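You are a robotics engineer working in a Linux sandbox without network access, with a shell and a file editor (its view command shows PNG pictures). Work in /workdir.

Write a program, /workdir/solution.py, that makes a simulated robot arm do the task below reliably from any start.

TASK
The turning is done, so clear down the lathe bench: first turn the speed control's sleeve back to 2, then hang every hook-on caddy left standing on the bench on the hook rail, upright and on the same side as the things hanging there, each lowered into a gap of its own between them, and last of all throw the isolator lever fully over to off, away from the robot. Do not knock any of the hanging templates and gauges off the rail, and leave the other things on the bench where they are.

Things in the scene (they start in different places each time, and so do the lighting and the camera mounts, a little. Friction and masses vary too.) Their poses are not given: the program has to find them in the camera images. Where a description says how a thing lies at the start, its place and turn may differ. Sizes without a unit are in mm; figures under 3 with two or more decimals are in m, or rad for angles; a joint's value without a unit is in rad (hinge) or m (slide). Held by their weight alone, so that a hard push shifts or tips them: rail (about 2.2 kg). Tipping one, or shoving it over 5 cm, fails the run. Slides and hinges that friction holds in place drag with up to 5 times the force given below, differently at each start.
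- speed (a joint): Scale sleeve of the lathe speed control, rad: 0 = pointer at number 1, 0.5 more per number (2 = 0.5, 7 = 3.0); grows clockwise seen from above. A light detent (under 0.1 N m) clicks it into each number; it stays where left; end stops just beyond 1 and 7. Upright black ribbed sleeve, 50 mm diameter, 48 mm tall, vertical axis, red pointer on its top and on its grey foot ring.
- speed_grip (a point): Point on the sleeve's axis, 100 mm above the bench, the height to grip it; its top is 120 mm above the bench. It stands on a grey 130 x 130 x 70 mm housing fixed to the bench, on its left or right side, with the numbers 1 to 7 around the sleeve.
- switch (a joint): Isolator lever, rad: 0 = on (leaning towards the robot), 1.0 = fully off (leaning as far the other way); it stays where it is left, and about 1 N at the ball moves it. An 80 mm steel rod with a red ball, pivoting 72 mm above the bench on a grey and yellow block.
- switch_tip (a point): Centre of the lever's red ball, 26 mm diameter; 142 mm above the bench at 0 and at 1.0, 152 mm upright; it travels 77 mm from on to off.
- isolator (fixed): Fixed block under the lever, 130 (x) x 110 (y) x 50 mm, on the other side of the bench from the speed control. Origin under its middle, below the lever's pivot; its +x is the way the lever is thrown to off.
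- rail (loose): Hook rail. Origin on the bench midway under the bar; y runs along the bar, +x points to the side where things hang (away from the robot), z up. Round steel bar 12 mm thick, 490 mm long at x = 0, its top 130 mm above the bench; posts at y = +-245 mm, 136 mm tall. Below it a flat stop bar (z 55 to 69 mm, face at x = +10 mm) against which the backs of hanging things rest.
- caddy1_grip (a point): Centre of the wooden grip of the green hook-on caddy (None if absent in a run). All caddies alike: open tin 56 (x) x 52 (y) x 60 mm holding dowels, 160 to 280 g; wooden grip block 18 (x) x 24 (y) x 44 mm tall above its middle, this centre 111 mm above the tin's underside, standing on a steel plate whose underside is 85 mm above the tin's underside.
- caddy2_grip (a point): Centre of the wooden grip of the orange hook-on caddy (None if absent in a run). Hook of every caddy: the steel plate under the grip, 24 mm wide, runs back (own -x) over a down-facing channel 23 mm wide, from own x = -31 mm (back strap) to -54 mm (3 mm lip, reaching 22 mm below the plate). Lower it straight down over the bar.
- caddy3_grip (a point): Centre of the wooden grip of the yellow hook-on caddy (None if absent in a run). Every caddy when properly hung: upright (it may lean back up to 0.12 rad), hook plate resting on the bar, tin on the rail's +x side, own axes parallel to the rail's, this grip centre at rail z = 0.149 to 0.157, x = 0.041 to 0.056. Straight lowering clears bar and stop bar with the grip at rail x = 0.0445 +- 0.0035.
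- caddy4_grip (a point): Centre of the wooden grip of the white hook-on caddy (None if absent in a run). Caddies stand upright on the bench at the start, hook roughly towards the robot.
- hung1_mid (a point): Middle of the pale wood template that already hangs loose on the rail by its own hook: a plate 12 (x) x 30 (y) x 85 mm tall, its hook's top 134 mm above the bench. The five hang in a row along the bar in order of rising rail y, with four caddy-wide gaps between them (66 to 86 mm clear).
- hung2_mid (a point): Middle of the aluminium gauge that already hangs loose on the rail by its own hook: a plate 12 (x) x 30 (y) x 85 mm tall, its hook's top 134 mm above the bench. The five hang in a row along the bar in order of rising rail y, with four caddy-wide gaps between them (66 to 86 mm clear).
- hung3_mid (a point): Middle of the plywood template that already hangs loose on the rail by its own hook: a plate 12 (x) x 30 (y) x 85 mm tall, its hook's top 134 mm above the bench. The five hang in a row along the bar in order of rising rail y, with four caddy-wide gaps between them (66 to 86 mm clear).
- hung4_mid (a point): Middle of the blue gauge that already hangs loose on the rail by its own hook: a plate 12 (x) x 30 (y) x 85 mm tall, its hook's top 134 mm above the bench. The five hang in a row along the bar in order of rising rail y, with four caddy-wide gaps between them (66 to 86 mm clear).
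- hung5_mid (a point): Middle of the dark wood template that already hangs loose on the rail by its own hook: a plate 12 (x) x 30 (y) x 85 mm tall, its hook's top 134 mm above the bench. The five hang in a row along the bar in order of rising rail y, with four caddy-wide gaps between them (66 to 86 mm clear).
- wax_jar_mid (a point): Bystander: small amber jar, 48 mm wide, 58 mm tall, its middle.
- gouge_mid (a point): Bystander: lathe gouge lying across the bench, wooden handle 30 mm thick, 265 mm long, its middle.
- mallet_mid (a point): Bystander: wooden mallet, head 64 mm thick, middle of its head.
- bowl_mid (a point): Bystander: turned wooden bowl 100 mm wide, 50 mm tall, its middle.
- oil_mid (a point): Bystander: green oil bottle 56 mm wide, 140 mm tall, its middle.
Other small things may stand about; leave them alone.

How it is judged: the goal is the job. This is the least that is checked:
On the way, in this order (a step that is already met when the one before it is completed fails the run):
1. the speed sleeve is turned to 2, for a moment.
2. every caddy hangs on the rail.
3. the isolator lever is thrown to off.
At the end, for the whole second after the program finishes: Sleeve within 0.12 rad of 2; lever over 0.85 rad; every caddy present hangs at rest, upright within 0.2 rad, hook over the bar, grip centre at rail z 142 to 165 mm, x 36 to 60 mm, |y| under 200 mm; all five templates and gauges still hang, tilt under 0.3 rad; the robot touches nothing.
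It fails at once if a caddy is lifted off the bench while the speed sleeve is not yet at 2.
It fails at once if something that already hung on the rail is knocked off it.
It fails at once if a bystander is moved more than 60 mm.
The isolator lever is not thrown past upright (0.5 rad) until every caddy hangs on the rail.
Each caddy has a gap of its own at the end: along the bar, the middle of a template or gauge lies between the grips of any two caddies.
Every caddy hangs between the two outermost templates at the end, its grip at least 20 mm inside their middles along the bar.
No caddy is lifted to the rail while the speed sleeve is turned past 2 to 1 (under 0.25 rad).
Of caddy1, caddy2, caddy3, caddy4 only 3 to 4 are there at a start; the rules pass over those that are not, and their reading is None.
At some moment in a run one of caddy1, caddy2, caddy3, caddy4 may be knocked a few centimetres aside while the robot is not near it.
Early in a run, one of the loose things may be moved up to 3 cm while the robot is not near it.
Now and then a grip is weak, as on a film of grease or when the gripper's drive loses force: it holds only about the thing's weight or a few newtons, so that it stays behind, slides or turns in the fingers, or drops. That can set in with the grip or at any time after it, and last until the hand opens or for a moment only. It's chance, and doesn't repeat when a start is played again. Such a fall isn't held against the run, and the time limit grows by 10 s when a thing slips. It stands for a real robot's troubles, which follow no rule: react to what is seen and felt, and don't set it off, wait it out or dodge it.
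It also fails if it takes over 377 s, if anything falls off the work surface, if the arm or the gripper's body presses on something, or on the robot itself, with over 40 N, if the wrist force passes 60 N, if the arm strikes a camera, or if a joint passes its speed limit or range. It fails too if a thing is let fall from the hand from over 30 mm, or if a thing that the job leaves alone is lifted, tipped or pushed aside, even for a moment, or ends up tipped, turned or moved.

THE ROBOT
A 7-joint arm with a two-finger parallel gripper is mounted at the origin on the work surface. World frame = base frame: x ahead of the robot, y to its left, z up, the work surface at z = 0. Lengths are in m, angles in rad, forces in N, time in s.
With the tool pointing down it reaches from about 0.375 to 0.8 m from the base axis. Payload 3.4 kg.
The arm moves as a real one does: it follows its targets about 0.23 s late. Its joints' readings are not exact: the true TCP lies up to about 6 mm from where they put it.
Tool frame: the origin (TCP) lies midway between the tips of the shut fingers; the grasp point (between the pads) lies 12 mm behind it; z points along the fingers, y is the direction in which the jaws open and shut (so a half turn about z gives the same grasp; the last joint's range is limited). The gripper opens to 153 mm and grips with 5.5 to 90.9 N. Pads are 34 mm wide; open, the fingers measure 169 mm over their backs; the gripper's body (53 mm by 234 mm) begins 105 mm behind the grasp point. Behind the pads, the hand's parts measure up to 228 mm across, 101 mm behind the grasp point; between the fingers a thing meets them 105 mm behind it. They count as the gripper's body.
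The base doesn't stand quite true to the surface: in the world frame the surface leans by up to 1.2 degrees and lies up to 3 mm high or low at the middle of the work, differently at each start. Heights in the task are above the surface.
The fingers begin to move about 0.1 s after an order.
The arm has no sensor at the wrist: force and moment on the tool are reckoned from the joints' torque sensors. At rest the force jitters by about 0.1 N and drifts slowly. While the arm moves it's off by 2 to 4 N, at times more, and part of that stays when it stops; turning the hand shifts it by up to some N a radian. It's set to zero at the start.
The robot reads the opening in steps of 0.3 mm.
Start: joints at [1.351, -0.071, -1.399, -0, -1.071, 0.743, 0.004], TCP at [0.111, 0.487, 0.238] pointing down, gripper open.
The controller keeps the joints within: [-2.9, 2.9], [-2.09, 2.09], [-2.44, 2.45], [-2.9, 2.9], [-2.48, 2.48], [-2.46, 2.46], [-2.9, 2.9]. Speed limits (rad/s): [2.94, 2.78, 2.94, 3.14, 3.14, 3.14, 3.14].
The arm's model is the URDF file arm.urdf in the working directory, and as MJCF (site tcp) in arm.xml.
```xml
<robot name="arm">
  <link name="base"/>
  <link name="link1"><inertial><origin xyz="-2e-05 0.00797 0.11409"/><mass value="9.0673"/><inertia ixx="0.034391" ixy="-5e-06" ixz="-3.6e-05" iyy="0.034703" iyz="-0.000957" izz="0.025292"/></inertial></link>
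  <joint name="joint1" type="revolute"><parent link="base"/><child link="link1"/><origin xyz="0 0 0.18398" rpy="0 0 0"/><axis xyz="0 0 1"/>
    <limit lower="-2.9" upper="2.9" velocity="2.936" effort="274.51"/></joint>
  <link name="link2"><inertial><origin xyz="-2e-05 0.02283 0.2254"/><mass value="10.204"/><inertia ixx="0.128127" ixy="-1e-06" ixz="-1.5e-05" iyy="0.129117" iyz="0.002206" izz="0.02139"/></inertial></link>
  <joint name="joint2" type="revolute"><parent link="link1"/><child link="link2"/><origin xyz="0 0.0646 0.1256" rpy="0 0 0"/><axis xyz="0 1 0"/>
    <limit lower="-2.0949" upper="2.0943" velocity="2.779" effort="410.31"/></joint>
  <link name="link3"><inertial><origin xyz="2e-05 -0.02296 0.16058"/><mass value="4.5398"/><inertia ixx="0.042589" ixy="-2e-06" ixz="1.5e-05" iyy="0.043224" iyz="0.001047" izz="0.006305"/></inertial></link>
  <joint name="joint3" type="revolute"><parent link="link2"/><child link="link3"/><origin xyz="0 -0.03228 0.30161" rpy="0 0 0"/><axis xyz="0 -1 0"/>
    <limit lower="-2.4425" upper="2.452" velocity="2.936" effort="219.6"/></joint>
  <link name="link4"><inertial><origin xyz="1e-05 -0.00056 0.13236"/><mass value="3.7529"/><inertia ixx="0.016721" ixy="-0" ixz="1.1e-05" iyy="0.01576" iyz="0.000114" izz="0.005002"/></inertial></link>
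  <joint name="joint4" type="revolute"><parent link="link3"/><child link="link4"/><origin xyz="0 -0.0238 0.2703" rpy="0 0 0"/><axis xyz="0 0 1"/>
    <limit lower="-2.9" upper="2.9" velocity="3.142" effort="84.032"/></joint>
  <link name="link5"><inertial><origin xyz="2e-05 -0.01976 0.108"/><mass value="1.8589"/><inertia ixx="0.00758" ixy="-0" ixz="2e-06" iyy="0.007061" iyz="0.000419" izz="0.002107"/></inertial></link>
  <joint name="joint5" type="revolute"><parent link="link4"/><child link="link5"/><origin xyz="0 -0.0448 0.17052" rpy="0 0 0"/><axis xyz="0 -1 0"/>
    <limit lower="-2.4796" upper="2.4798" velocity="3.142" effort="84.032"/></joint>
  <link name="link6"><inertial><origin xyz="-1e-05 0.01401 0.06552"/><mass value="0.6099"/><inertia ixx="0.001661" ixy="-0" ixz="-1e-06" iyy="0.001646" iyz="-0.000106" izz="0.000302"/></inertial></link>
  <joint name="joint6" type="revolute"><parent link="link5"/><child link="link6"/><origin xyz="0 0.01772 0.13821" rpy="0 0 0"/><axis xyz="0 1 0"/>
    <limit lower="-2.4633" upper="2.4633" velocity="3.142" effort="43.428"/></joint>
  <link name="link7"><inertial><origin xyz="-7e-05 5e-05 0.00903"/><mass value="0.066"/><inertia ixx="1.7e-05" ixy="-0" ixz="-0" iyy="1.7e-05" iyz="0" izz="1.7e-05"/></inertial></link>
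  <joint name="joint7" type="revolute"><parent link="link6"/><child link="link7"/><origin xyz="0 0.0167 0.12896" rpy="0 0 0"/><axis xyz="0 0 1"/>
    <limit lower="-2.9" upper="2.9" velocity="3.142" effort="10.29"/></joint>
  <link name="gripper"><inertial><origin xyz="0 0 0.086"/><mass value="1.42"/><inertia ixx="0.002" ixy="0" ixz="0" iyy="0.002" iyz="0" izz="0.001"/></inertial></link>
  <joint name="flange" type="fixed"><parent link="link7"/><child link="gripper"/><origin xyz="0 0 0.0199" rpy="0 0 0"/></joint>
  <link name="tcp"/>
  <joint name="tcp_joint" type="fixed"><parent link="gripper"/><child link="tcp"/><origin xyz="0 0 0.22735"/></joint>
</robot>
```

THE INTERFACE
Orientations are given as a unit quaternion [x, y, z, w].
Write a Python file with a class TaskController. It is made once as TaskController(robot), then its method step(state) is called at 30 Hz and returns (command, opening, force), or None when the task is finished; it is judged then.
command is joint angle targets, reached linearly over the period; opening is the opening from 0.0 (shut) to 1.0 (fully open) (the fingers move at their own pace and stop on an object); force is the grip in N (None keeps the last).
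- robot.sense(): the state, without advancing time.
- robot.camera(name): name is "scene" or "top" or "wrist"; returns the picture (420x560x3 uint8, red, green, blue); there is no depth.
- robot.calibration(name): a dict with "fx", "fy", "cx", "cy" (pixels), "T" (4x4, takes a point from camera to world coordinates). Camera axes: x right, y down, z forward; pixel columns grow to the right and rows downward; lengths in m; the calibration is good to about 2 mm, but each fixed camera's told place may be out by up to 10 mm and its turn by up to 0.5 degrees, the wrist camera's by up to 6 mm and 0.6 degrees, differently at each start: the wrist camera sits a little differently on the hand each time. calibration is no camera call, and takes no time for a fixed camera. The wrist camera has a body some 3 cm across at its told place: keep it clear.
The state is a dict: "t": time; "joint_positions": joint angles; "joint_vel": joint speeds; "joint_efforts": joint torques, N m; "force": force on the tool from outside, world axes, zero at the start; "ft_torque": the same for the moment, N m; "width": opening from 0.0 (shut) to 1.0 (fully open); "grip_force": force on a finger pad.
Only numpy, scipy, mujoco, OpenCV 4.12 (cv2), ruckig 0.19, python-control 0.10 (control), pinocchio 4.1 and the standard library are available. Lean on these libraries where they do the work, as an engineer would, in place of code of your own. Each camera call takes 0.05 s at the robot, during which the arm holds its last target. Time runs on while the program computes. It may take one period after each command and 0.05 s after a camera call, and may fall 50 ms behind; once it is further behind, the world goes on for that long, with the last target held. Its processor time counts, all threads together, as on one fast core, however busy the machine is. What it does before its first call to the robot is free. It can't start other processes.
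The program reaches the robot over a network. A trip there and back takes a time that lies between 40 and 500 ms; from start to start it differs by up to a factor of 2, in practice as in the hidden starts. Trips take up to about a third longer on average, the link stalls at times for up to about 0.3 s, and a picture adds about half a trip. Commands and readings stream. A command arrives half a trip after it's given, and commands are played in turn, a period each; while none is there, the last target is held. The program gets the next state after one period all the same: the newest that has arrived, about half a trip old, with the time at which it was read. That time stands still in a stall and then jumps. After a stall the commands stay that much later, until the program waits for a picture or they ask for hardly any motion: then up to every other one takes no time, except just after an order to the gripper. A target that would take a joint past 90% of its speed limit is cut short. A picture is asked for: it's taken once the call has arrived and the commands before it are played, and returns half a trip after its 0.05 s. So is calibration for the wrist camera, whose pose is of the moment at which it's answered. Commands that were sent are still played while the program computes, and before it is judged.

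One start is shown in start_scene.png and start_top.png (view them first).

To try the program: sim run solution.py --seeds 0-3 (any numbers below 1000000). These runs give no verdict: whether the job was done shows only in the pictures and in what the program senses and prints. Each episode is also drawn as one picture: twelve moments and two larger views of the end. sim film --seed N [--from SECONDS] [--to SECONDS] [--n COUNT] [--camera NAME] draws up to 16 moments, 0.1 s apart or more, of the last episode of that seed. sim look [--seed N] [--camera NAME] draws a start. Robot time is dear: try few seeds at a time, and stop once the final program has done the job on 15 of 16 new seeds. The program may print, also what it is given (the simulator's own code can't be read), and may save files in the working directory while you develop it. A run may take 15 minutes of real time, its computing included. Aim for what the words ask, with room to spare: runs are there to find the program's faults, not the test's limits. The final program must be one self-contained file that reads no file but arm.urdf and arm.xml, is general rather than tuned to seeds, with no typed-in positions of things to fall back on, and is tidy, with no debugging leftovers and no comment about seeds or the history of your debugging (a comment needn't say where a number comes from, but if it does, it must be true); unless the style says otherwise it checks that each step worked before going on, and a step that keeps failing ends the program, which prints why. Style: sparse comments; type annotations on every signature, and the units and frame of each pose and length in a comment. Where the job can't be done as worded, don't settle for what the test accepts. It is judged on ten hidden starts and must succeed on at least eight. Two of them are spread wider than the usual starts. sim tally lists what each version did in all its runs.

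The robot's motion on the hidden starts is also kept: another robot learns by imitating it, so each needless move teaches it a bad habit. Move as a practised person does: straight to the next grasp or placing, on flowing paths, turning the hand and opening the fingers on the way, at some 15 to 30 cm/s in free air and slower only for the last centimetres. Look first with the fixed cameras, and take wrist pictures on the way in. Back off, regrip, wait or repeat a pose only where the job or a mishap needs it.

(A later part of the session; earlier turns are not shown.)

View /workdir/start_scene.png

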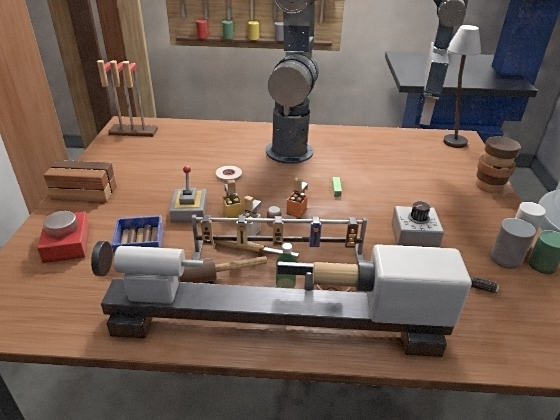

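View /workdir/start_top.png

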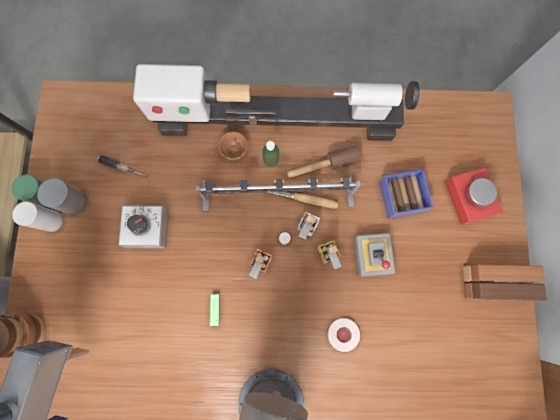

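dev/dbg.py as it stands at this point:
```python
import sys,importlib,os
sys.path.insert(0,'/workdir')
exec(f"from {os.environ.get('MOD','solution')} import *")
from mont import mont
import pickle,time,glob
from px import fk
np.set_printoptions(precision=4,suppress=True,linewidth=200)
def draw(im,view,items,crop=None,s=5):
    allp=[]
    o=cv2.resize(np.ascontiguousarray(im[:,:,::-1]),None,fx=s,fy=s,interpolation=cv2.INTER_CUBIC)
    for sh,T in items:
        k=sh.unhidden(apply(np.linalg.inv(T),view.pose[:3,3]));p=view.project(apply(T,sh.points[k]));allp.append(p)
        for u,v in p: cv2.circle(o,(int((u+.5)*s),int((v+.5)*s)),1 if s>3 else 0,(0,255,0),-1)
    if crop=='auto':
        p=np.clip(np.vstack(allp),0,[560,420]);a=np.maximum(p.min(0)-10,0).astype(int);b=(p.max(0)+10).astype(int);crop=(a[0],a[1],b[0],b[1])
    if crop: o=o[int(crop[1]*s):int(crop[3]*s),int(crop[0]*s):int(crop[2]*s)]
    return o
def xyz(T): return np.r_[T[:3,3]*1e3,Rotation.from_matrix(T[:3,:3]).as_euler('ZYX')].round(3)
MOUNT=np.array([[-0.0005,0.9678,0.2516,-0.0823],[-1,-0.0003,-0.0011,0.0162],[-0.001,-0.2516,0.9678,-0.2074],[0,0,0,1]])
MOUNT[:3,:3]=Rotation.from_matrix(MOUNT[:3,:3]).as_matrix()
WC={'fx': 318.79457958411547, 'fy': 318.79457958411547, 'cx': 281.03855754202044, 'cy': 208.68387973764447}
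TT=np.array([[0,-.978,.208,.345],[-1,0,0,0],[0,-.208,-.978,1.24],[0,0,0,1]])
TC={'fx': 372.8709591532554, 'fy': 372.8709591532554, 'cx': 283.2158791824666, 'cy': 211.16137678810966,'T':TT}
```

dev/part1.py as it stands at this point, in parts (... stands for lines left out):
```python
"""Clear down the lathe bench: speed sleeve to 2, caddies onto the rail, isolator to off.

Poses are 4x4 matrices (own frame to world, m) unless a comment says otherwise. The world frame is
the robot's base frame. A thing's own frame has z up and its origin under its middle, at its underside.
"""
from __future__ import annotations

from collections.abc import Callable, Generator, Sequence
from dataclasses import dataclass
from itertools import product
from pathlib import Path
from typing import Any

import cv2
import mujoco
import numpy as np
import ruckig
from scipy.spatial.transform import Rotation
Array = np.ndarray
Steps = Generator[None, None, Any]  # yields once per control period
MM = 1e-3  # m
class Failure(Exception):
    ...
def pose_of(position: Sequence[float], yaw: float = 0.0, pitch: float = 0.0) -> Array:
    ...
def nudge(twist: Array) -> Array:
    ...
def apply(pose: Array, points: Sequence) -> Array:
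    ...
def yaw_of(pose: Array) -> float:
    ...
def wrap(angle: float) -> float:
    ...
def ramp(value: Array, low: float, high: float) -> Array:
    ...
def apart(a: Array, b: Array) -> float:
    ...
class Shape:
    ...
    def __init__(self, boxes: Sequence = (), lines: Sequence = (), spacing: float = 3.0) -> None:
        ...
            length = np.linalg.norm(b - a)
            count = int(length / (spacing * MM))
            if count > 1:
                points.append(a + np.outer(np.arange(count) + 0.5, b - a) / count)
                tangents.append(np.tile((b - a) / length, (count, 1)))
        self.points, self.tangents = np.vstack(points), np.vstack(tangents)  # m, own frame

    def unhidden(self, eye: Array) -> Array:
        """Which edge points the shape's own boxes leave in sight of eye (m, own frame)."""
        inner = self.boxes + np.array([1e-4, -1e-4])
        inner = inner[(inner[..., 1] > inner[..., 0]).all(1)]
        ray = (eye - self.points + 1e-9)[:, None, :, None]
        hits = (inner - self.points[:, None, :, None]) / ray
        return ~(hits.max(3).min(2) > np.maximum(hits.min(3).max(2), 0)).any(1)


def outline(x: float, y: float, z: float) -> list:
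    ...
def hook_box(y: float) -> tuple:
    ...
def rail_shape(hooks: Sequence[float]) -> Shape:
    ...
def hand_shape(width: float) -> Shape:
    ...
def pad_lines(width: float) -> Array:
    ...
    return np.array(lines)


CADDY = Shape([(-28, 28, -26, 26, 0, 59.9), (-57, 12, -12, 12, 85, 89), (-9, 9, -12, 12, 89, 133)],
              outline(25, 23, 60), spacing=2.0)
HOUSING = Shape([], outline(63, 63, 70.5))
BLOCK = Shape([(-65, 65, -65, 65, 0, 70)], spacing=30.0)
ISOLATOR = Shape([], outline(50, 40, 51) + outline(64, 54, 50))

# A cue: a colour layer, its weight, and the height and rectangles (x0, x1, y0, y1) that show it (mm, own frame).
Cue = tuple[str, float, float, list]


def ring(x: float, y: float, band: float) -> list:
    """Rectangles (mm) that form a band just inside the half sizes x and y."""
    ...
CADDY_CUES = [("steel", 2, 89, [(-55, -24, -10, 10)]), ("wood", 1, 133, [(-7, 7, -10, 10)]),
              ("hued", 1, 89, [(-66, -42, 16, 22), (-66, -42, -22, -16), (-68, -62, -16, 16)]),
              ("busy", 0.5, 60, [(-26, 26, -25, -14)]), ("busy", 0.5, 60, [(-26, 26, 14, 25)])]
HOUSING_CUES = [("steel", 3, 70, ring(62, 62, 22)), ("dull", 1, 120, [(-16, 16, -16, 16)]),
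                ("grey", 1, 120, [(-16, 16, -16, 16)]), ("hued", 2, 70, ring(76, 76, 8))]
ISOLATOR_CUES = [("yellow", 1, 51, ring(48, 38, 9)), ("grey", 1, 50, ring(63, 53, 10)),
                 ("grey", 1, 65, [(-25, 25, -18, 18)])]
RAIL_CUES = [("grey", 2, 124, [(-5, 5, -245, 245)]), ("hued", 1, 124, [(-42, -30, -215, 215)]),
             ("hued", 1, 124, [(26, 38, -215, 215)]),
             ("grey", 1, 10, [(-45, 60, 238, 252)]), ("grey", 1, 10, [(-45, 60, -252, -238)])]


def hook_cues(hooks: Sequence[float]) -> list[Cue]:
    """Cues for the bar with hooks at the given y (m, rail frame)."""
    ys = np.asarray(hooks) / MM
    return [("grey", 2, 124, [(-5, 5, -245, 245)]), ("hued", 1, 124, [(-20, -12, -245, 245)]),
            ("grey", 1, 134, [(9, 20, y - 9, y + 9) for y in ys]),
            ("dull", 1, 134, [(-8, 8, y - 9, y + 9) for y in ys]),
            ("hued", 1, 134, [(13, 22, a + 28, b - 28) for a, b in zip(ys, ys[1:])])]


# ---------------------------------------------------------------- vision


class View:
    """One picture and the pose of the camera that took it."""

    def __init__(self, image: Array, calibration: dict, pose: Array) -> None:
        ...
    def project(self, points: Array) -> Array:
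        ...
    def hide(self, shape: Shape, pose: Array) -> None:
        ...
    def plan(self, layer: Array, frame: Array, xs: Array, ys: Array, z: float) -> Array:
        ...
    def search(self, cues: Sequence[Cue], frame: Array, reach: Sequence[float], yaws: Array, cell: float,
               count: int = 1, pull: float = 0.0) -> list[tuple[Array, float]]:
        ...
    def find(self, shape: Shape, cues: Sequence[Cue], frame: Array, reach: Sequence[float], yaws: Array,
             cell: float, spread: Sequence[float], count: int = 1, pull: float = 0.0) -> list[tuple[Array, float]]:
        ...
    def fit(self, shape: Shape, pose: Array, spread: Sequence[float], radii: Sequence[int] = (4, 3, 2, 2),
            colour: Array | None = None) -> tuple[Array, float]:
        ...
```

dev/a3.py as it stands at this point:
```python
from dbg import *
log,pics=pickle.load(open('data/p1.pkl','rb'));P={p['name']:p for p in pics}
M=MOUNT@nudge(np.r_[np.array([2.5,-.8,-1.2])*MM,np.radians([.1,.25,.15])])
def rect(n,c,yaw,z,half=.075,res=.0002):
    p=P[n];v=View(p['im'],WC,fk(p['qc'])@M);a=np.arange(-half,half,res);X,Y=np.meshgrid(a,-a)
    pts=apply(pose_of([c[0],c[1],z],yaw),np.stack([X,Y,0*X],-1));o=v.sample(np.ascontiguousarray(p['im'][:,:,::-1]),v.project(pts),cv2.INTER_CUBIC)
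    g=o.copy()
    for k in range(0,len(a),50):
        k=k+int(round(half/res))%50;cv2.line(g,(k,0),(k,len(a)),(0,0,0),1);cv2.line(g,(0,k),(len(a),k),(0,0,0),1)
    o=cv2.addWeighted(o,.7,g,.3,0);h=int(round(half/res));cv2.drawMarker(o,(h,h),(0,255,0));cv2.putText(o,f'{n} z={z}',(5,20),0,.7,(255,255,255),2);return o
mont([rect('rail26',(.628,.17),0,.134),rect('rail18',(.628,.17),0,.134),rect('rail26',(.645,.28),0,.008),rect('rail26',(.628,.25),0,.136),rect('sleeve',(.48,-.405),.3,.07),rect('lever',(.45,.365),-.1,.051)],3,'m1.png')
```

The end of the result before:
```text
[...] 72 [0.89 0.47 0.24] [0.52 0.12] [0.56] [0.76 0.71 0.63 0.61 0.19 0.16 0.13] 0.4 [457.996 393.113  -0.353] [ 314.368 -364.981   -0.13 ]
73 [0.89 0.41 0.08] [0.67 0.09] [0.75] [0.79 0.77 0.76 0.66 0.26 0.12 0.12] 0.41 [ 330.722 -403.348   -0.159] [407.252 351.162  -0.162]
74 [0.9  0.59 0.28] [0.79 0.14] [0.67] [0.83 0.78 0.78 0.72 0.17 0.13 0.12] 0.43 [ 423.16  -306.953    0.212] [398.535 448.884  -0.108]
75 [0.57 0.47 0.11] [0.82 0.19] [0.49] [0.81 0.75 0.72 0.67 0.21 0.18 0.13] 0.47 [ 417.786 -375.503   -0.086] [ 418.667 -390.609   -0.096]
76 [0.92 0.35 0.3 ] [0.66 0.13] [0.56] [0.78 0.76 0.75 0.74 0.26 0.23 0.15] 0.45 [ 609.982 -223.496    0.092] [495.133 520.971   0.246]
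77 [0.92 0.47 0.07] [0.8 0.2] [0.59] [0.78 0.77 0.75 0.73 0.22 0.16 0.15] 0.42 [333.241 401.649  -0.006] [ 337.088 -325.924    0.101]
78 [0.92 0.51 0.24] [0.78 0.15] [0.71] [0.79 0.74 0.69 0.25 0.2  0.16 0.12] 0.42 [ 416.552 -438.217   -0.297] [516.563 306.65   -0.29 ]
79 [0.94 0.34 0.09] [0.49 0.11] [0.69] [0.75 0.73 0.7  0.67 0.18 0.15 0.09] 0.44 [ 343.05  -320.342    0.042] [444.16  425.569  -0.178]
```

```bash
cd /workdir/dev; sed -i '/^BLOCK = /d' part1.py; cat > part2.py <<'E'


# Uncertainties of a pose before an edge fit: shifts (m) and turns (rad) about its own axes.
ON_BENCH = (0.005, 0.005, 0, 0, 0, 0.1)
CLOSE_UP = (0.005, 0.005, 0.004, 0.008, 0.008, 0.1)
IN_HAND = (0.001, 0.003, 0.004, 0.04, 0.005, 0.01)
WORK_AREA = pose_of((0.5, 0, 0))  # centre of the area that the top camera searches
WORK_REACH = (0.35, 0.65)  # m, its half sizes in x and y
SURE = 0.42  # least score that counts as a sighting


def wrist_mount(image: Array, calibration: dict, told: Array, width: float) -> Array:
    """The wrist camera's pose in the tool frame: told, corrected by where it sees the pads at width (m)."""
    view = View(image, calibration, np.eye(4))
    pads = Shape(lines=apply(np.linalg.inv(told), pad_lines(width) * MM) / MM, spacing=1.5)
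    spread = (0.003, 0.003, 0.003, 0.005, 0.005, 0.005)
    error, _ = view.fit(pads, np.eye(4), spread, (12, 8, 5, 3), cv2.GaussianBlur(view.layers["blue"], (0, 0), 1.0))
    error, support = view.fit(pads, error, spread, (3, 2, 2))
    if support < 0.5:
        raise Failure("the wrist camera does not see the finger pads")
    return told @ np.linalg.inv(error)


def find_hooks(view: View, rail: Array) -> Array:
    """Places of the five templates along the bar (m, rail y), from a picture of the whole rail."""
    ys = np.arange(-235, 236) * MM
    off_bar = view.plan(view.layers["grey"], rail, np.arange(10, 20) * MM, ys, 0.134).mean(0)
    on_bar = view.plan(view.layers["shade"], rail, np.arange(-3, 4) * MM, ys, 0.134).mean(0)
    evidence = 0.5 * off_bar + ramp(np.median(on_bar) - on_bar, -0.2, 0.5)
    flanked = np.r_[np.full(10, -0.5), np.ones(20), np.full(10, -0.5)]
    evidence = np.convolve(evidence - np.median(evidence), flanked, "same")
    chains = [(value, [i]) for i, value in enumerate(evidence)]
    for _ in range(4):  # neighbours hang 96 to 116 mm apart
        ends = [max(chains[max(i - 120, 0):max(i - 92, 0)], default=(-np.inf, [])) for i in range(len(ys))]
        chains = [(total + evidence[i], chain + [i]) for i, (total, chain) in enumerate(ends)]
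    return fit_hooks(view, rail, ys[max(chains)[1]], (1, 1))


def fit_hooks(view: View, rail: Array, hooks: Array, radii: Sequence[int]) -> Array:
    """hooks (m, rail y), each corrected if the picture shows it."""
    hooks = np.array(hooks)
    for i, y in enumerate(hooks):
        lid = Shape([(*hook_box(y)[:4], 134, 134)], spacing=1.5)
        pose, support = view.fit(lid, rail, (0.001, 0.004, 0, 0, 0, 0), radii)
        if support > 0.5:
            hooks[i] += (np.linalg.inv(rail) @ pose)[1, 3]
    return hooks


def find_caddies(view: View, yaws: Array) -> list[Array]:
    """Poses of the upright caddies in a top picture, turned by one of yaws (rad, world)."""
    found = view.find(CADDY, CADDY_CUES, WORK_AREA, WORK_REACH, yaws, 0.003, ON_BENCH, 8)
    return [pose for pose, score in found if score > SURE][:4]


def face_numbers(view: View, housing: Array) -> Array:
    """The square housing's pose, turned so that its +x points at the number 4."""
    ink = -cv2.morphologyEx(view.layers["shade"], cv2.MORPH_BLACKHAT, np.ones((5, 5), np.uint8)) * view.free
    turns = [housing @ pose_of((0, 0, 0), k * np.pi / 2) for k in range(4)]
    marks = [-view.plan(ink, turn, np.arange(42, 58) * MM, np.arange(-36, 37) * MM, 0.0705).mean() for turn in turns]
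    return turns[int(np.argmax([marks[k] - marks[k - 2] for k in range(4)]))]


def read_speed(view: View, housing: Array) -> float | None:
    """The sleeve's setting (rad, 0 at the number 1) from the red pointer on its top."""
    xs = np.arange(-28, 29) * MM
    grid = np.stack(np.meshgrid(xs, xs, indexing="ij"), -1)
    red = view.plan(view.layers["red"] * view.layers["grey near"], housing, xs, xs, 0.121)
    weights = (red * (np.linalg.norm(grid, axis=-1) < 0.026)).ravel()
    if weights.sum() < 15:
        return None
    middle = np.average(grid.reshape(-1, 2), 0, weights)
    axis = np.linalg.eigh(np.cov(grid.reshape(-1, 2).T, aweights=weights))[1][:, 1]
    axis *= np.sign(axis @ middle)
    return 1.5 - float(np.arctan2(axis[1], axis[0]))


def ball_place(angle: float) -> Array:
    """Centre of the lever's ball (m, isolator frame) at a lever angle (rad)."""
    return np.array([0.08 * np.sin(angle - 0.5), 0, 0.072 + 0.08 * np.cos(angle - 0.5)])


def read_lever(view: View, isolator: Array) -> float | None:
    """The lever's angle (rad, 0 on, 1 off) from the place of its red ball."""
    angles = np.arange(-0.2, 1.2, 0.01)
    size = 0.026 * view.focal[0] / np.linalg.norm(apply(isolator, ball_place(0.5)) - view.pose[:3, 3])  # pixels
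    red = cv2.GaussianBlur(view.layers["red"] * view.free, (0, 0), size / 3)
    pixels = view.project(apply(isolator, [ball_place(angle) for angle in angles]))
    shown = cv2.remap(red, pixels[None].astype(np.float32), None, cv2.INTER_LINEAR)[0]
    return float(angles[shown.argmax()]) if shown.max() > 0.25 else None


class Bench:
    """Height of the bench as the arm's own readings place it, learnt from the things seen close up."""

    def __init__(self) -> None:
        self.rows = np.diag([1 / 0.004, 1 / 0.012, 1 / 0.012, 0.0])[:3]  # prior: height (m) and two slopes

    def note(self, pose: Array, error: float) -> None:
        """Add a thing standing on the bench, its height known to within error (m)."""
        x, y, z = pose[:3, 3] - WORK_AREA[:3, 3]
        self.rows = np.vstack([self.rows, np.array([1, x, y, z]) / error])

    def under(self, pose: Array) -> Array:
        """pose, set level at the bench's height."""
        x, y, _ = pose[:3, 3] - WORK_AREA[:3, 3]
        plane = np.linalg.lstsq(self.rows[:, :3], self.rows[:, 3], rcond=None)[0]
        return pose_of((*pose[:2, 3], plane @ [1, x, y]), yaw_of(pose))


# ---------------------------------------------------------------- motion

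PERIOD = 1 / 30  # s
FULL_OPENING = 0.153  # m
TRAVEL = 0.28  # m/s
TURN_RATE = 1.6  # rad/s
DOWN = np.diag([-1.0, 1.0, -1.0, 1.0])  # the tool pointing down, with its camera towards +x


def tool_pose(place: Array) -> Array:
    """The tool's pose at a place: TCP x, y, z (m), heading, tilts about x and y (rad), all world."""
    return nudge(np.r_[place[:3], place[4:], 0]) @ pose_of((0, 0, 0), place[3]) @ DOWN


def place_of(tool: Array, heading: float) -> Array:
    """The place (see tool_pose) of a tool pose, with the heading nearest to the given one (rad)."""
    tilt = Rotation.align_vectors([tool[:3, 2]], [[0, 0, -1]])[0]
    level = tilt.as_matrix().T @ tool[:3, :3] @ DOWN[:3, :3]
    return np.r_[tool[:3, 3], heading + wrap(yaw_of(level) - heading), tilt.as_rotvec()[:2]]


def upright(position: Sequence[float], heading: float) -> Array:
    """The place of the tool pointing down with its TCP at position (m, world)."""
    return np.r_[position, heading, 0, 0]


def raised(place: Array, z: float) -> Array:
    """place with its TCP at height z (m, world)."""
    return np.r_[place[:2], z, place[3:]]


def track(start: Array, goal: Array, share: Array) -> Array:
    """Places at the given shares of the way: straight, but bowed out where that passes near the base."""
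    line = start + np.outer(share, goal - start)
    radii = np.linalg.norm(np.linspace(start[:2], goal[:2], 21), axis=1)
    middle = (start[:2] + goal[:2]) / 2
    bow = 1.2 * max(min(0.42, radii[0], radii[-1]) - radii.min(), 0) * middle / np.linalg.norm(middle)
    line[:, :2] += np.outer(4 * share * (1 - share), bow)
    return line


@dataclass
class Leg:
    """One stroke of a movement; it starts when the one before has blend (m) left to go."""
    goal: Array  # a place, see tool_pose
    speed: float = TRAVEL  # m/s
    blend: float = 0.0

    def shares(self, start: Array) -> Array:
        """Share of the way done in each period, on a jerk-limited profile."""
        length = max(np.linalg.norm(np.diff(track(start, self.goal, np.linspace(0, 1, 9))[:, :3], axis=0), axis=1).sum(), 1e-4)
        turn = max(np.linalg.norm(self.goal[3:] - start[3:]), 1e-3)
        limits = ruckig.InputParameter(1)
        limits.current_position, limits.target_position = [0.0], [1.0]
        limits.max_velocity = [min(self.speed / length, TURN_RATE / turn)]
        limits.max_acceleration = [min(0.8 / length, 4.0 / turn)]
        limits.max_jerk = [min(4.0 / length, 20.0 / turn)]
        profile = ruckig.Trajectory(1)
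        ruckig.Ruckig(1).calculate(limits, profile)
        count = int(np.ceil(profile.duration / PERIOD))
        return np.array([profile.at_time(profile.duration * (i + 1) / count)[0][0] for i in range(count)])


class Arm:
    """Kinematics and the commands that are being sent."""

    def __init__(self) -> None:
        beside = Path(__file__).with_name("arm.xml")
        self.model = mujoco.MjModel.from_xml_path(str(beside if beside.exists() else "arm.xml"))
        self.data = mujoco.MjData(self.model)
        self.state: dict = {}
        self.joints = np.zeros(7)  # rad
        self.place = np.zeros(6)  # see tool_pose
        self.opening = FULL_OPENING  # m
        self.force = 20.0  # N

    def start(self, state: dict) -> None:
        self.state, self.joints = state, np.array(state["joint_positions"])
        self.place = place_of(self.forward(self.joints), self.joints[0] - self.joints[6])

    @property
    def width(self) -> float:
        """Opening of the fingers as last read (m)."""
        return self.state["width"] * FULL_OPENING

    def forward(self, joints: Array) -> Array:
        """The tool's pose at joint angles (rad)."""
        self.data.qpos[:] = joints
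        mujoco.mj_kinematics(self.model, self.data)
        tool = np.eye(4)
        tool[:3, :3], tool[:3, 3] = self.data.site_xmat[0].reshape(3, 3), self.data.site_xpos[0]
        return tool

    def aim(self, place: Array) -> None:
        """Command a place; the spare freedom keeps the forearm unrolled and the wrist evenly bent."""
        goal, joints, jacobian = tool_pose(place), self.joints.copy(), np.zeros((6, 7))
        ease = min(float(np.linalg.norm(place - self.place)) * 10, 0.05)
        for _ in range(3):
            tool = self.forward(joints)
            mujoco.mj_comPos(self.model, self.data)
            mujoco.mj_jacSite(self.model, self.data, jacobian[:3], jacobian[3:], 0)
            error = np.r_[goal[:3, 3] - tool[:3, 3], cv2.Rodrigues(goal[:3, :3] @ tool[:3, :3].T)[0].ravel()]
            inverse = jacobian.T @ np.linalg.inv(jacobian @ jacobian.T + 1e-5 * np.eye(6))
            bend = -0.3 * (joints[4] + joints[5] + 0.33)
            relax = ease * np.array([0, 0, 0, -joints[3], bend, bend, 0])
            joints += inverse @ (error - jacobian @ relax) + relax
        low, high = self.model.jnt_range.T
        if (joints < low + 0.02).any() or (joints > high - 0.02).any() or abs(joints - self.joints).max() > 0.09:
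            raise Failure(f"the arm cannot reach {place[:3].round(3)}")
        self.joints, self.place = joints, place

    def hold(self, seconds: float, until: Callable[[], bool] = lambda: False) -> Steps:
        """Stay put; returns whether the condition came true in time."""
        for _ in range(round(seconds / PERIOD)):
            if until():
                return True
            yield
        return until()

    def move(self, *legs: Leg, unless: Callable[[], bool] = lambda: False) -> Steps:
        """Run the legs as one flowing movement; returns False if the condition made it brake early."""
        path, start, left = self.place[None], self.place, np.zeros(1)
        for leg in legs:
            shares = leg.shares(start)
            stroke = track(start, leg.goal, shares) - start
            overlap = min(int((left[:-1] < leg.blend).sum()), len(stroke) - 1)
            path = np.vstack([path, np.tile(path[-1], (len(stroke) - overlap, 1))])
            path[-len(stroke):] += stroke
            left = (1 - shares) * np.linalg.norm(leg.goal[:3] - start[:3])
            start = leg.goal
        velocity = np.zeros(6)
        for place in path[1:]:
            if unless():
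                for share in (0.8, 0.6, 0.4, 0.2):
                    self.aim(self.place + share * velocity)
                    yield
                return False
            velocity = place - self.place
            self.aim(place)
            yield
        return True

    def pushed(self, limit: float) -> Callable[[], bool]:
        """A test for the force on the tool having changed by more than limit (N) since now."""
        rest = np.array(self.state["force"])
        return lambda: bool(np.linalg.norm(self.state["force"] - rest) > limit)

    def close(self, width: float, force: float) -> Steps:
        """Grip with force (N); returns whether the fingers stopped on a thing about width (m) wide."""
        self.opening, self.force = 0.0, force
        yield from self.hold(1.5, lambda: self.width < width + 0.004 and (
            self.state["grip_force"] > 0.5 * force or self.width < width - 0.005))
        return abs(self.width - width) < 0.005

    def release(self, width: float) -> Steps:
        """Open the fingers to width (m) and wait until they are seen to part."""
        before, self.opening = self.width, width
        if not (yield from self.hold(2.0, lambda: self.width > min(before + 0.004, width - 0.002))):
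            raise Failure("the fingers do not open")


def heading_for(yaw: float, now: float, stops: Sequence[tuple[Array, float]]) -> float:
    """The heading yaw + k half turns (rad) nearest to now that the last joint allows at every stop.

    A stop is a position (m, world) and the further turn (rad) that the hand has made by then.
    """
    options = yaw + np.pi * np.arange(-3, 4)
    strain = [max(abs(np.arctan2(p[1], p[0]) - heading - turn) for p, turn in stops) for heading in options]
    return float(options[np.argmin(abs(options - now) + 100 * np.maximum(np.array(strain) - 2.65, 0))])


# ---------------------------------------------------------------- the job

TRIES = 4
SPEED_TWO = 0.5  # rad
HOVER = 0.2  # m above the bench: the fingertips clear everything on it
GRIP_HEIGHT = 0.098  # m, TCP above a held caddy's underside
GRIP_OPENING = 0.046  # m
CLEARANCE = 0.022  # m, under a carried caddy
# Hung pose of a caddy (rail frame, at y = 0): hook plate on the bar, tin swung just clear of the stop bar.
SEATED = pose_of((0, 0, 0.13), 0, -0.04) @ pose_of((0.0427, 0, -0.085))


class TaskController:
    def __init__(self, robot: Any) -> None:
        cv2.setNumThreads(1)
        self.robot, self.arm, self.bench = robot, Arm(), Bench()
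        self.mount = np.eye(4)  # wrist camera in the tool frame
        self.lens: dict = {}  # the wrist camera's calibration
        self.housing = self.isolator = self.rail = np.eye(4)
        self.hooks = np.zeros(5)  # m, rail y of the templates
        self.standing: list[Array] = []  # poses of the caddies still on the bench
        self.filled: set[int] = set()  # gaps that hold a caddy
        self.top_error = np.eye(4)  # from where the top camera places things to where the hand finds them
        self.steps = self.run()

    def step(self, state: dict) -> tuple[Array, float, float] | None:
        self.arm.state = state
        try:
            next(self.steps)
        except StopIteration:
            print("Done: speed at 2, caddies hung, isolator off.")
            return None
        except Failure as failure:
            print(f"Stopped: {failure}.")
            return None
        return self.arm.joints.copy(), self.arm.opening / FULL_OPENING, self.arm.force

    def run(self) -> Steps:
        self.arm.start(self.arm.state)
        speed = self.survey()
        yield from self.set_speed(speed)
        count = len(self.standing)
        for _ in range(TRIES):
            yield from self.hang_all()
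            yield from self.go_to_lever()
            self.take_stock()
            if not self.standing:
                break
        if self.standing or len(self.filled) < count:
            raise Failure("not every caddy is seen hanging on the rail, so the isolator stays on")
        yield from self.throw_lever()

    # ---- looking

    def top_view(self) -> View:
        calibration = self.robot.calibration("top")
        return View(self.robot.camera("top"), calibration, self.top_error @ calibration["T"])

    def look(self) -> Steps:
        """Let the arm catch up with its targets, then take a wrist picture."""
        yield from self.arm.hold(0.3)
        image = self.robot.camera("wrist")
        yield
        tool = self.arm.forward(self.arm.joints)
        view = View(image, self.lens, tool @ self.mount)
        view.hide(hand_shape(self.arm.width), tool)
        return view

    def survey(self) -> float:
        """Find everything in the top picture and true up the wrist camera; returns the speed setting (rad)."""
        self.lens = self.robot.calibration("wrist")
        told = np.linalg.inv(self.arm.forward(self.arm.joints)) @ self.lens["T"]
        self.mount = wrist_mount(self.robot.camera("wrist"), self.lens, told, self.arm.width)
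        view = self.top_view()

        def locate(name: str, shape: Shape, cues: list[Cue], yaws: Array, reach: Sequence[float]) -> Array:
            pose, score = view.find(shape, cues, WORK_AREA, reach, yaws, 0.005, ON_BENCH, 2)[0]
            if score < 0.3:
                raise Failure(f"the top camera does not show the {name}")
            return pose

        self.isolator = locate("isolator", ISOLATOR, ISOLATOR_CUES, np.arange(-1.2, 1.3, 0.15), WORK_REACH)
        view.hide(ISOLATOR_TOP, self.isolator)
        self.housing = locate("speed control", HOUSING, HOUSING_CUES, np.arange(-0.75, 0.8, 0.1), WORK_REACH)
        self.rail = locate("rail", rail_shape([]), RAIL_CUES, np.arange(-0.6, 0.61, 0.03), (0.3, 0.3))
        self.hooks = find_hooks(view, self.rail)
        speed = read_speed(view, self.housing)
        view.hide(HOUSING_TOP, self.housing)
        view.hide(rail_shape(self.hooks), self.rail)
        self.standing = find_caddies(view, np.arange(-1.6, 1.7, 0.2))
        if len(self.standing) < 3:
            raise Failure(f"the top camera shows only {len(self.standing)} caddies")
        return 2.5 if speed is None else speed

    def take_stock(self) -> None:
        """Sort the caddies that the top camera shows into hung and standing."""
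        view = self.top_view()
        view.pose = pose_of((0, 0, -self.rail[2, 3])) @ view.pose
        rail = view.find(rail_shape(self.hooks), RAIL_CUES, pose_of((*self.rail[:2, 3], 0), yaw_of(self.rail)),
                         (0.04, 0.04), np.arange(-0.06, 0.07, 0.03), 0.004, ON_BENCH)[0][0]
        self.filled = set()
        for gap in range(4):
            seat = self.seat(gap, rail)
            if view.find(CADDY, CADDY_CUES, seat, (0.009, 0.021), np.zeros(1), 0.003, ON_BENCH)[0][1] > SURE:
                self.filled.add(gap)
                view.hide(CADDY, seat)
        view.hide(ISOLATOR_TOP, self.isolator)
        view.hide(HOUSING_TOP, self.housing)
        view.hide(rail_shape(self.hooks), rail)
        self.standing = [] if len(self.filled) == 4 else find_caddies(view, np.arange(-3.1, 3.1, 0.2))

    # ---- moving about

    def fly_to(self, goal: Array) -> Steps:
        """Take the empty hand up clear of the things on the bench and over to goal (a place)."""
        clear = self.bench.under(tool_pose(self.arm.place))[2, 3] + HOVER
        if self.arm.place[2] > clear - 0.01:
            yield from self.arm.move(Leg(goal))
        else:
            yield from self.arm.move(Leg(raised(self.arm.place, max(clear, goal[2]))), Leg(goal, blend=0.03))

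    def reach_down(self, goal: Array, above: float) -> Steps:
        """Line up over goal (a place) while sinking to above (m) over it, then go in; False on a bump."""
        bumped = self.arm.pushed(12.0)
        return (yield from self.arm.move(Leg(raised(goal, goal[2] + above), 0.2), Leg(goal, 0.13, 0.02), unless=bumped))

    # ---- step 1: the speed sleeve

    def set_speed(self, speed: float) -> Steps:
        arm, guess = self.arm, self.housing
        turn = float(np.clip(speed - SPEED_TWO, 0.5, 2.5))
        bearing = np.arctan2(guess[1, 3], guess[0, 3])
        heading = float(np.clip(np.pi / 2 - turn, bearing - 2.2, bearing + 2.2 - turn))
        arm.opening = 0.08
        yield from self.fly_to(upright(apply(guess, (0, 0, HOVER - 0.015)), heading))
        for attempt in range(TRIES):
            view = yield from self.look()
            housing, score = view.find(HOUSING, HOUSING_CUES, guess, (0.05, 0.05), np.arange(-0.2, 0.21, 0.05),
                                       0.002, CLOSE_UP)[0]
            speed = read_speed(view, face_numbers(view, housing)) if score > 0.3 else None
            if speed is not None:
                break
        else:
            raise Failure("the wrist camera does not show the speed sleeve")
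        self.housing = face_numbers(view, housing)
        self.bench.note(housing, 0.0015)
        self.top_error = pose_of((*(housing[:2, 3] - guess[:2, 3]), 0))
        self.isolator, self.rail = self.top_error @ self.isolator, self.top_error @ self.rail
        self.standing = [self.top_error @ caddy for caddy in self.standing]

        if not (yield from self.reach_down(upright(apply(housing, (0, 0, 0.092)), heading), 0.045)):
            raise Failure("the hand bumped into the speed control")
        for attempt in range(TRIES):
            turn = speed - SPEED_TWO
            strain = arm.joints[6] - turn
            if abs(strain) > 2.8:
                yield from arm.move(Leg(arm.place + [0, 0, 0, strain - np.sign(strain) * 2.7, 0, 0]))
            yield from arm.hold(0.1)
            if (yield from arm.close(0.051, 30.0)):
                yield from arm.move(Leg(arm.place + [0, 0, 0, turn, 0, 0]), unless=arm.pushed(35.0))
            speed = read_speed((yield from self.look()), self.housing)
            yield from arm.release(0.072)
            if speed is None:
                raise Failure("the sleeve's pointer cannot be seen")
            if abs(speed - SPEED_TWO) < 0.07:
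                return
        raise Failure(f"the speed sleeve stays at {speed:.2f} rad")

    # ---- step 2: the caddies

    def seat(self, gap: int, rail: Array) -> Array:
        """Pose of a caddy hung in the middle of a gap (0 to 3) of the rail at the given pose."""
        return rail @ pose_of((0, self.hooks[gap:gap + 2].mean(), 0)) @ SEATED

    def next_job(self) -> tuple[int, int]:
        """The caddy and gap that begin the shortest round; caddies on the hanging side go first."""
        gaps = [gap for gap in range(4) if gap not in self.filled]
        if len(gaps) < len(self.standing):
            raise Failure("there are more caddies than free gaps")
        seats = {gap: self.seat(gap, self.rail) for gap in gaps}
        behind = [(np.linalg.inv(self.rail) @ caddy)[0, 3] > 0 for caddy in self.standing]
        hand = tool_pose(self.arm.place)

        def cost(plan: tuple) -> float:
            stops = [hand] + [pose for i, gap in zip(*plan) for pose in (self.standing[i], seats[gap])] + [self.isolator]
            legs = np.array([apart(a, b) for a, b in zip(stops, stops[1:])])
            return legs.sum() + 0.5 * legs[1::2].sum() - 10 * behind[plan[0][0]]

        count = len(self.standing)
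        order, targets = min(product(permutations(range(count)), permutations(gaps, count)), key=cost)
        return order[0], targets[0]

    def hang_all(self) -> Steps:
        mishaps = 0
        while self.standing:
            index, gap = self.next_job()
            hold = yield from self.pick(self.standing.pop(index), gap)
            if hold is not None and (yield from self.hang(hold, gap)):
                self.filled.add(gap)
                continue
            mishaps += 1
            if mishaps > TRIES + 2:
                raise Failure("the caddies keep slipping or cannot be gripped")

    def grip_place(self, caddy: Array, gap: int, height: float) -> Array:
        """The hand's place at height (m) over a caddy's underside, with the jaws along the caddy's x."""
        stops = [(caddy[:3, 3], 0.0), (self.seat(gap, self.rail)[:3, 3], wrap(yaw_of(self.rail) - yaw_of(caddy)))]
        return upright(apply(caddy, (0, 0, height)), heading_for(yaw_of(caddy) + np.pi / 2, self.arm.place[3], stops))

    def pick(self, guess: Array, gap: int) -> Steps:
        """Grip the caddy expected at guess; returns its pose in the tool frame, or None."""
        arm, guess = self.arm, self.bench.under(guess)
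        arm.opening = max(arm.opening, GRIP_OPENING)
        yield from self.fly_to(self.grip_place(guess, gap, HOVER))
        view = yield from self.look()
        for other in self.standing:
            view.hide(CADDY, self.bench.under(other))
        for filled in self.filled:
            view.hide(CADDY, self.seat(filled, self.rail))
        for reach, yaws in ((0.06, np.arange(-0.5, 0.51, 0.1)), (0.12, np.arange(-3.1, 3.1, 0.15))):
            caddy, score = view.find(CADDY, CADDY_CUES, guess, (reach, reach), yaws, 0.002, CLOSE_UP, 2, 0.1)[0]
            if score > SURE:
                break
        else:
            print("A caddy is not where it was expected.")
            return None
        self.bench.note(caddy, 0.002)
        arm.opening = GRIP_OPENING
        if (yield from self.reach_down(self.grip_place(caddy, gap, GRIP_HEIGHT), 0.055)):
            yield from arm.hold(0.1)
            if (yield from arm.close(0.018, 20.0)):
                return np.linalg.inv(tool_pose(arm.place)) @ pose_of(
                    arm.place[:3] - (0, 0, GRIP_HEIGHT), yaw_of(caddy))
        print("The grip on a caddy missed.")
        yield from arm.release(GRIP_OPENING)
        self.standing.append(caddy)
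        return None

    def carry_height(self, goal: Array) -> float:
        """Height (m, world) for a carried caddy's underside on the way to goal (a place)."""
        route = track(self.arm.place, goal, np.linspace(0, 1, 30))[:, :2]
        tall = [(self.seat(gap, self.rail), 0.133) for gap in self.filled]
        tall.append((self.bench.under(self.isolator) @ pose_of(ball_place(0)), 0.013))
        tops = [pose[2, 3] + height for pose, height in tall if np.linalg.norm(route - pose[:2, 3], axis=1).min() < 0.07]
        ends = [self.bench.under(tool_pose(place))[2, 3] + 0.136 for place in (self.arm.place, goal)]
        return max(tops + ends) + CLEARANCE

    def see_rail(self, view: View, hold: Array) -> Array:
        """Update the rail from a wrist picture; returns the held caddy's pose in the tool frame."""
        tool = self.arm.forward(self.arm.joints)
        caddy, support = view.fit(CADDY, tool @ hold, IN_HAND, (5, 3, 2, 2))
        if support < 0.6:
            slips = product(np.arange(0, -0.04, -0.008), (0, -0.006, 0.006), (0, -0.1, 0.1))
            caddy, support = max((view.fit(CADDY, tool @ hold @ nudge(np.array([0, y, z, roll, 0, 0])), IN_HAND)
                                  for z, y, roll in slips), key=lambda item: item[1])
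        if support < 0.4:
            raise Failure("the wrist camera cannot make out the caddy in the hand")
        view.hide(CADDY, caddy)
        for gap in self.filled:
            view.hide(CADDY, self.seat(gap, self.rail))

        y = (np.linalg.inv(self.rail) @ view.pose)[1, 3]  # fit about the stretch of rail that is in sight
        pivot = pose_of((0, y, 0))
        shift = (0, -y / MM, 0)
        shape = rail_shape(self.hooks).moved(shift)
        frame = self.bench.under(self.rail @ pivot)
        pose, score = view.find(shape, hook_cues(self.hooks, y), frame, (0.045, 0.045), np.arange(-0.15, 0.16, 0.025),
                                0.002, (0.005, 0.005, 0.002, 0.008, 0.008, 0.03), 1, 0.1)[0]
        if score < 0.3:
            raise Failure("the wrist camera cannot make out the rail")
        self.hooks = fit_hooks(view, pose @ np.linalg.inv(pivot), self.hooks, (5, 3, 2))
        pose, _ = view.fit(rail_shape(self.hooks).moved(shift), pose, (0.002, 0.002, 0.002, 0.008, 0.008, 0.02), (2, 2))
        self.bench.note(pose, 0.002)
        self.rail = pose @ np.linalg.inv(pivot)
        return np.linalg.inv(tool) @ caddy

    def hang(self, hold: Array, gap: int) -> Steps:
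        """Carry the caddy held at hold (tool frame) to a gap and lower it; returns whether it hangs."""
        arm = self.arm
        origin = tool_pose(arm.place) @ hold
        heading = arm.place[3] + wrap(yaw_of(self.rail) - yaw_of(origin))

        def seated() -> Array:
            return place_of(self.seat(gap, self.rail) @ np.linalg.inv(hold), heading)

        def lost() -> bool:
            return arm.width < 0.012

        z = self.carry_height(seated()) + GRIP_HEIGHT
        yield from arm.move(Leg(raised(arm.place, z)), Leg(raised(seated(), z), blend=0.045), unless=lost)
        view = None if lost() else (yield from self.look())
        if lost():
            print("A caddy slipped out of the fingers.")
            arm.opening = GRIP_OPENING
            self.standing.append(origin)
            return False
        hold = self.see_rail(view, hold)
        goal = seated()
        blocked = arm.pushed(10.0)
        done = yield from arm.move(Leg(raised(goal, goal[2] + 0.1), 0.15), Leg(raised(goal, goal[2] + 0.03), 0.14, 0.004),
                                   Leg(goal, 0.05, 0.01), unless=blocked)
        if not done:
            raise Failure("the caddy caught on the rail")
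        yield from arm.hold(0.2)
        yield from arm.release(0.04)
        return True

    # ---- step 3: the isolator

    def lever_place(self, angle: float, slack: float, z: float) -> Array:
        """Place of the shut fingers slack (m) short of the ball at a lever angle (rad), z (m) over the bench."""
        position = apply(self.isolator, (ball_place(angle)[0] - 0.0195 - slack, 0, z))
        return upright(position, heading_for(yaw_of(self.isolator) + np.pi / 2, self.arm.place[3], [(position, 0.0)]))

    def go_to_lever(self) -> Steps:
        self.isolator = self.bench.under(self.isolator)
        yield from self.fly_to(self.lever_place(0, 0.012, HOVER))
        self.arm.opening = 0.0

    def throw_lever(self) -> Steps:
        arm = self.arm
        view = yield from self.look()
        self.isolator, score = view.find(ISOLATOR, ISOLATOR_CUES, self.isolator, (0.05, 0.05),
                                         np.arange(-0.2, 0.21, 0.05), 0.002, CLOSE_UP)[0]
        angle = read_lever(view, self.isolator)
        for _ in range(TRIES):
            if score < 0.3 or angle is None:
                raise Failure("the wrist camera does not show the isolator lever")
            if angle > 0.93:
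                return
            yield from arm.move(Leg(self.lever_place(angle, 0.012, 0.17), 0.2),
                                Leg(self.lever_place(angle, 0.012, 0.132), 0.15, 0.02),
                                Leg(self.lever_place(1, 0.006, 0.132), 0.1, 0.008),
                                Leg(self.lever_place(1, 0.0, 0.132), 0.025, 0.004), unless=arm.pushed(20.0))
            yield from arm.move(Leg(self.lever_place(1, 0.015, HOVER - 0.01), 0.2))
            angle = read_lever((yield from self.look()), self.isolator)
        raise Failure("the isolator lever does not stay at off")
E
python - <<'E'
s=open('part1.py').read()
s=s.replace("from itertools import product","from itertools import permutations, product").replace("from collections.abc import Callable, Generator, Sequence\n","from collections.abc import Callable, Generator, Sequence\nfrom copy import copy\n")
s=s.replace('''    def unhidden(''','''    def moved(self, shift: Sequence[float]) -> Shape:
        """The same shape shifted (mm, own frame)."""
        shape = copy(self)
        shape.boxes, shape.points = self.boxes + np.array(shift)[:, None] * MM, self.points + np.array(shift) * MM
        return shape

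    def unhidden(''')
s=s.replace('''ISOLATOR = Shape([], outline(50, 40, 51) + outline(64, 54, 50))
''','''HOUSING_TOP = Shape([(-63, 63, -63, 63, 70, 70)])
ISOLATOR = Shape([], outline(50, 40, 51) + outline(64, 54, 50))
ISOLATOR_TOP = Shape([(-63, 63, -53, 53, 50, 50)])
''')
a=s.index("def hook_cues");b=s.index("# ---------------------------------------------------------------- vision")
s=s[:a]+'''def hook_cues(hooks: Array, origin: float) -> list[Cue]:
    """Cues for the bar with hooks at the given y, in the rail frame shifted to y = origin (m)."""
    ys = (hooks - origin) / MM
    low, high = max(ys[0], -220), min(ys[-1], 220)
    ys = ys[abs(ys) < 220]
    return [("grey", 2, 124, [(-5, 5, low, high)]), ("hued", 1, 124, [(-20, -12, low, high)]),
            ("grey", 1, 134, [(9, 20, y - 9, y + 9) for y in ys]),
            ("dull", 1, 134, [(-8, 8, y - 9, y + 9) for y in ys]),
            ("hued", 1, 134, [(13, 22, a + 28, b - 28) for a, b in zip(ys, ys[1:])])]


'''+s[b:]
open('part1.py','w').write(s)
s=open('part2.py').read().replace(' * view.layers["grey near"]','');open('part2.py','w').write(s)
E
cat part1.py part2.py > ../solution.py
cat > a7.py <<'E'
from dbg import *
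class R:
    def __init__(s,seed): s.s=seed
    def camera(s,n): return cv2.imread(f'looks/{n}_{s.s if n=="top" else s.s%24}.png')[:,:,::-1].copy()
    def calibration(s,n): return TC if n=='top' else dict(WC,T=fk(Q)@MOUNT)
Q=np.array([1.351,-0.071,-1.399,0,-1.071,0.743,0.004]);out=[]
for s in range(80):
    c=TaskController(R(s));c.arm.start(dict(joint_positions=Q,width=1.));t=time.process_time();sp=c.survey()
    print(s,round(sp,2),len(c.standing),(c.hooks*1e3).round(),np.diff(c.hooks*1e3).round(),round(time.process_time()-t,2),[round(yaw_of(p),1) for p in c.standing],c.next_job())
    im=R(s).camera('top');v=View(im,TC,TT);u=v.project(apply(c.rail,[0,0,.13])).astype(int)
    out.append(draw(im,v,[(Shape([hook_box(y) for y in c.hooks],spacing=4),c.rail)],(u[0]-85,u[1]-16,u[0]+85,u[1]+16),2.8))
mont(out,4,'m1.png')
log,pics=pickle.load(open('data/p1.pkl','rb'));P={p['name']:p for p in pics}
E
python a7.py
```

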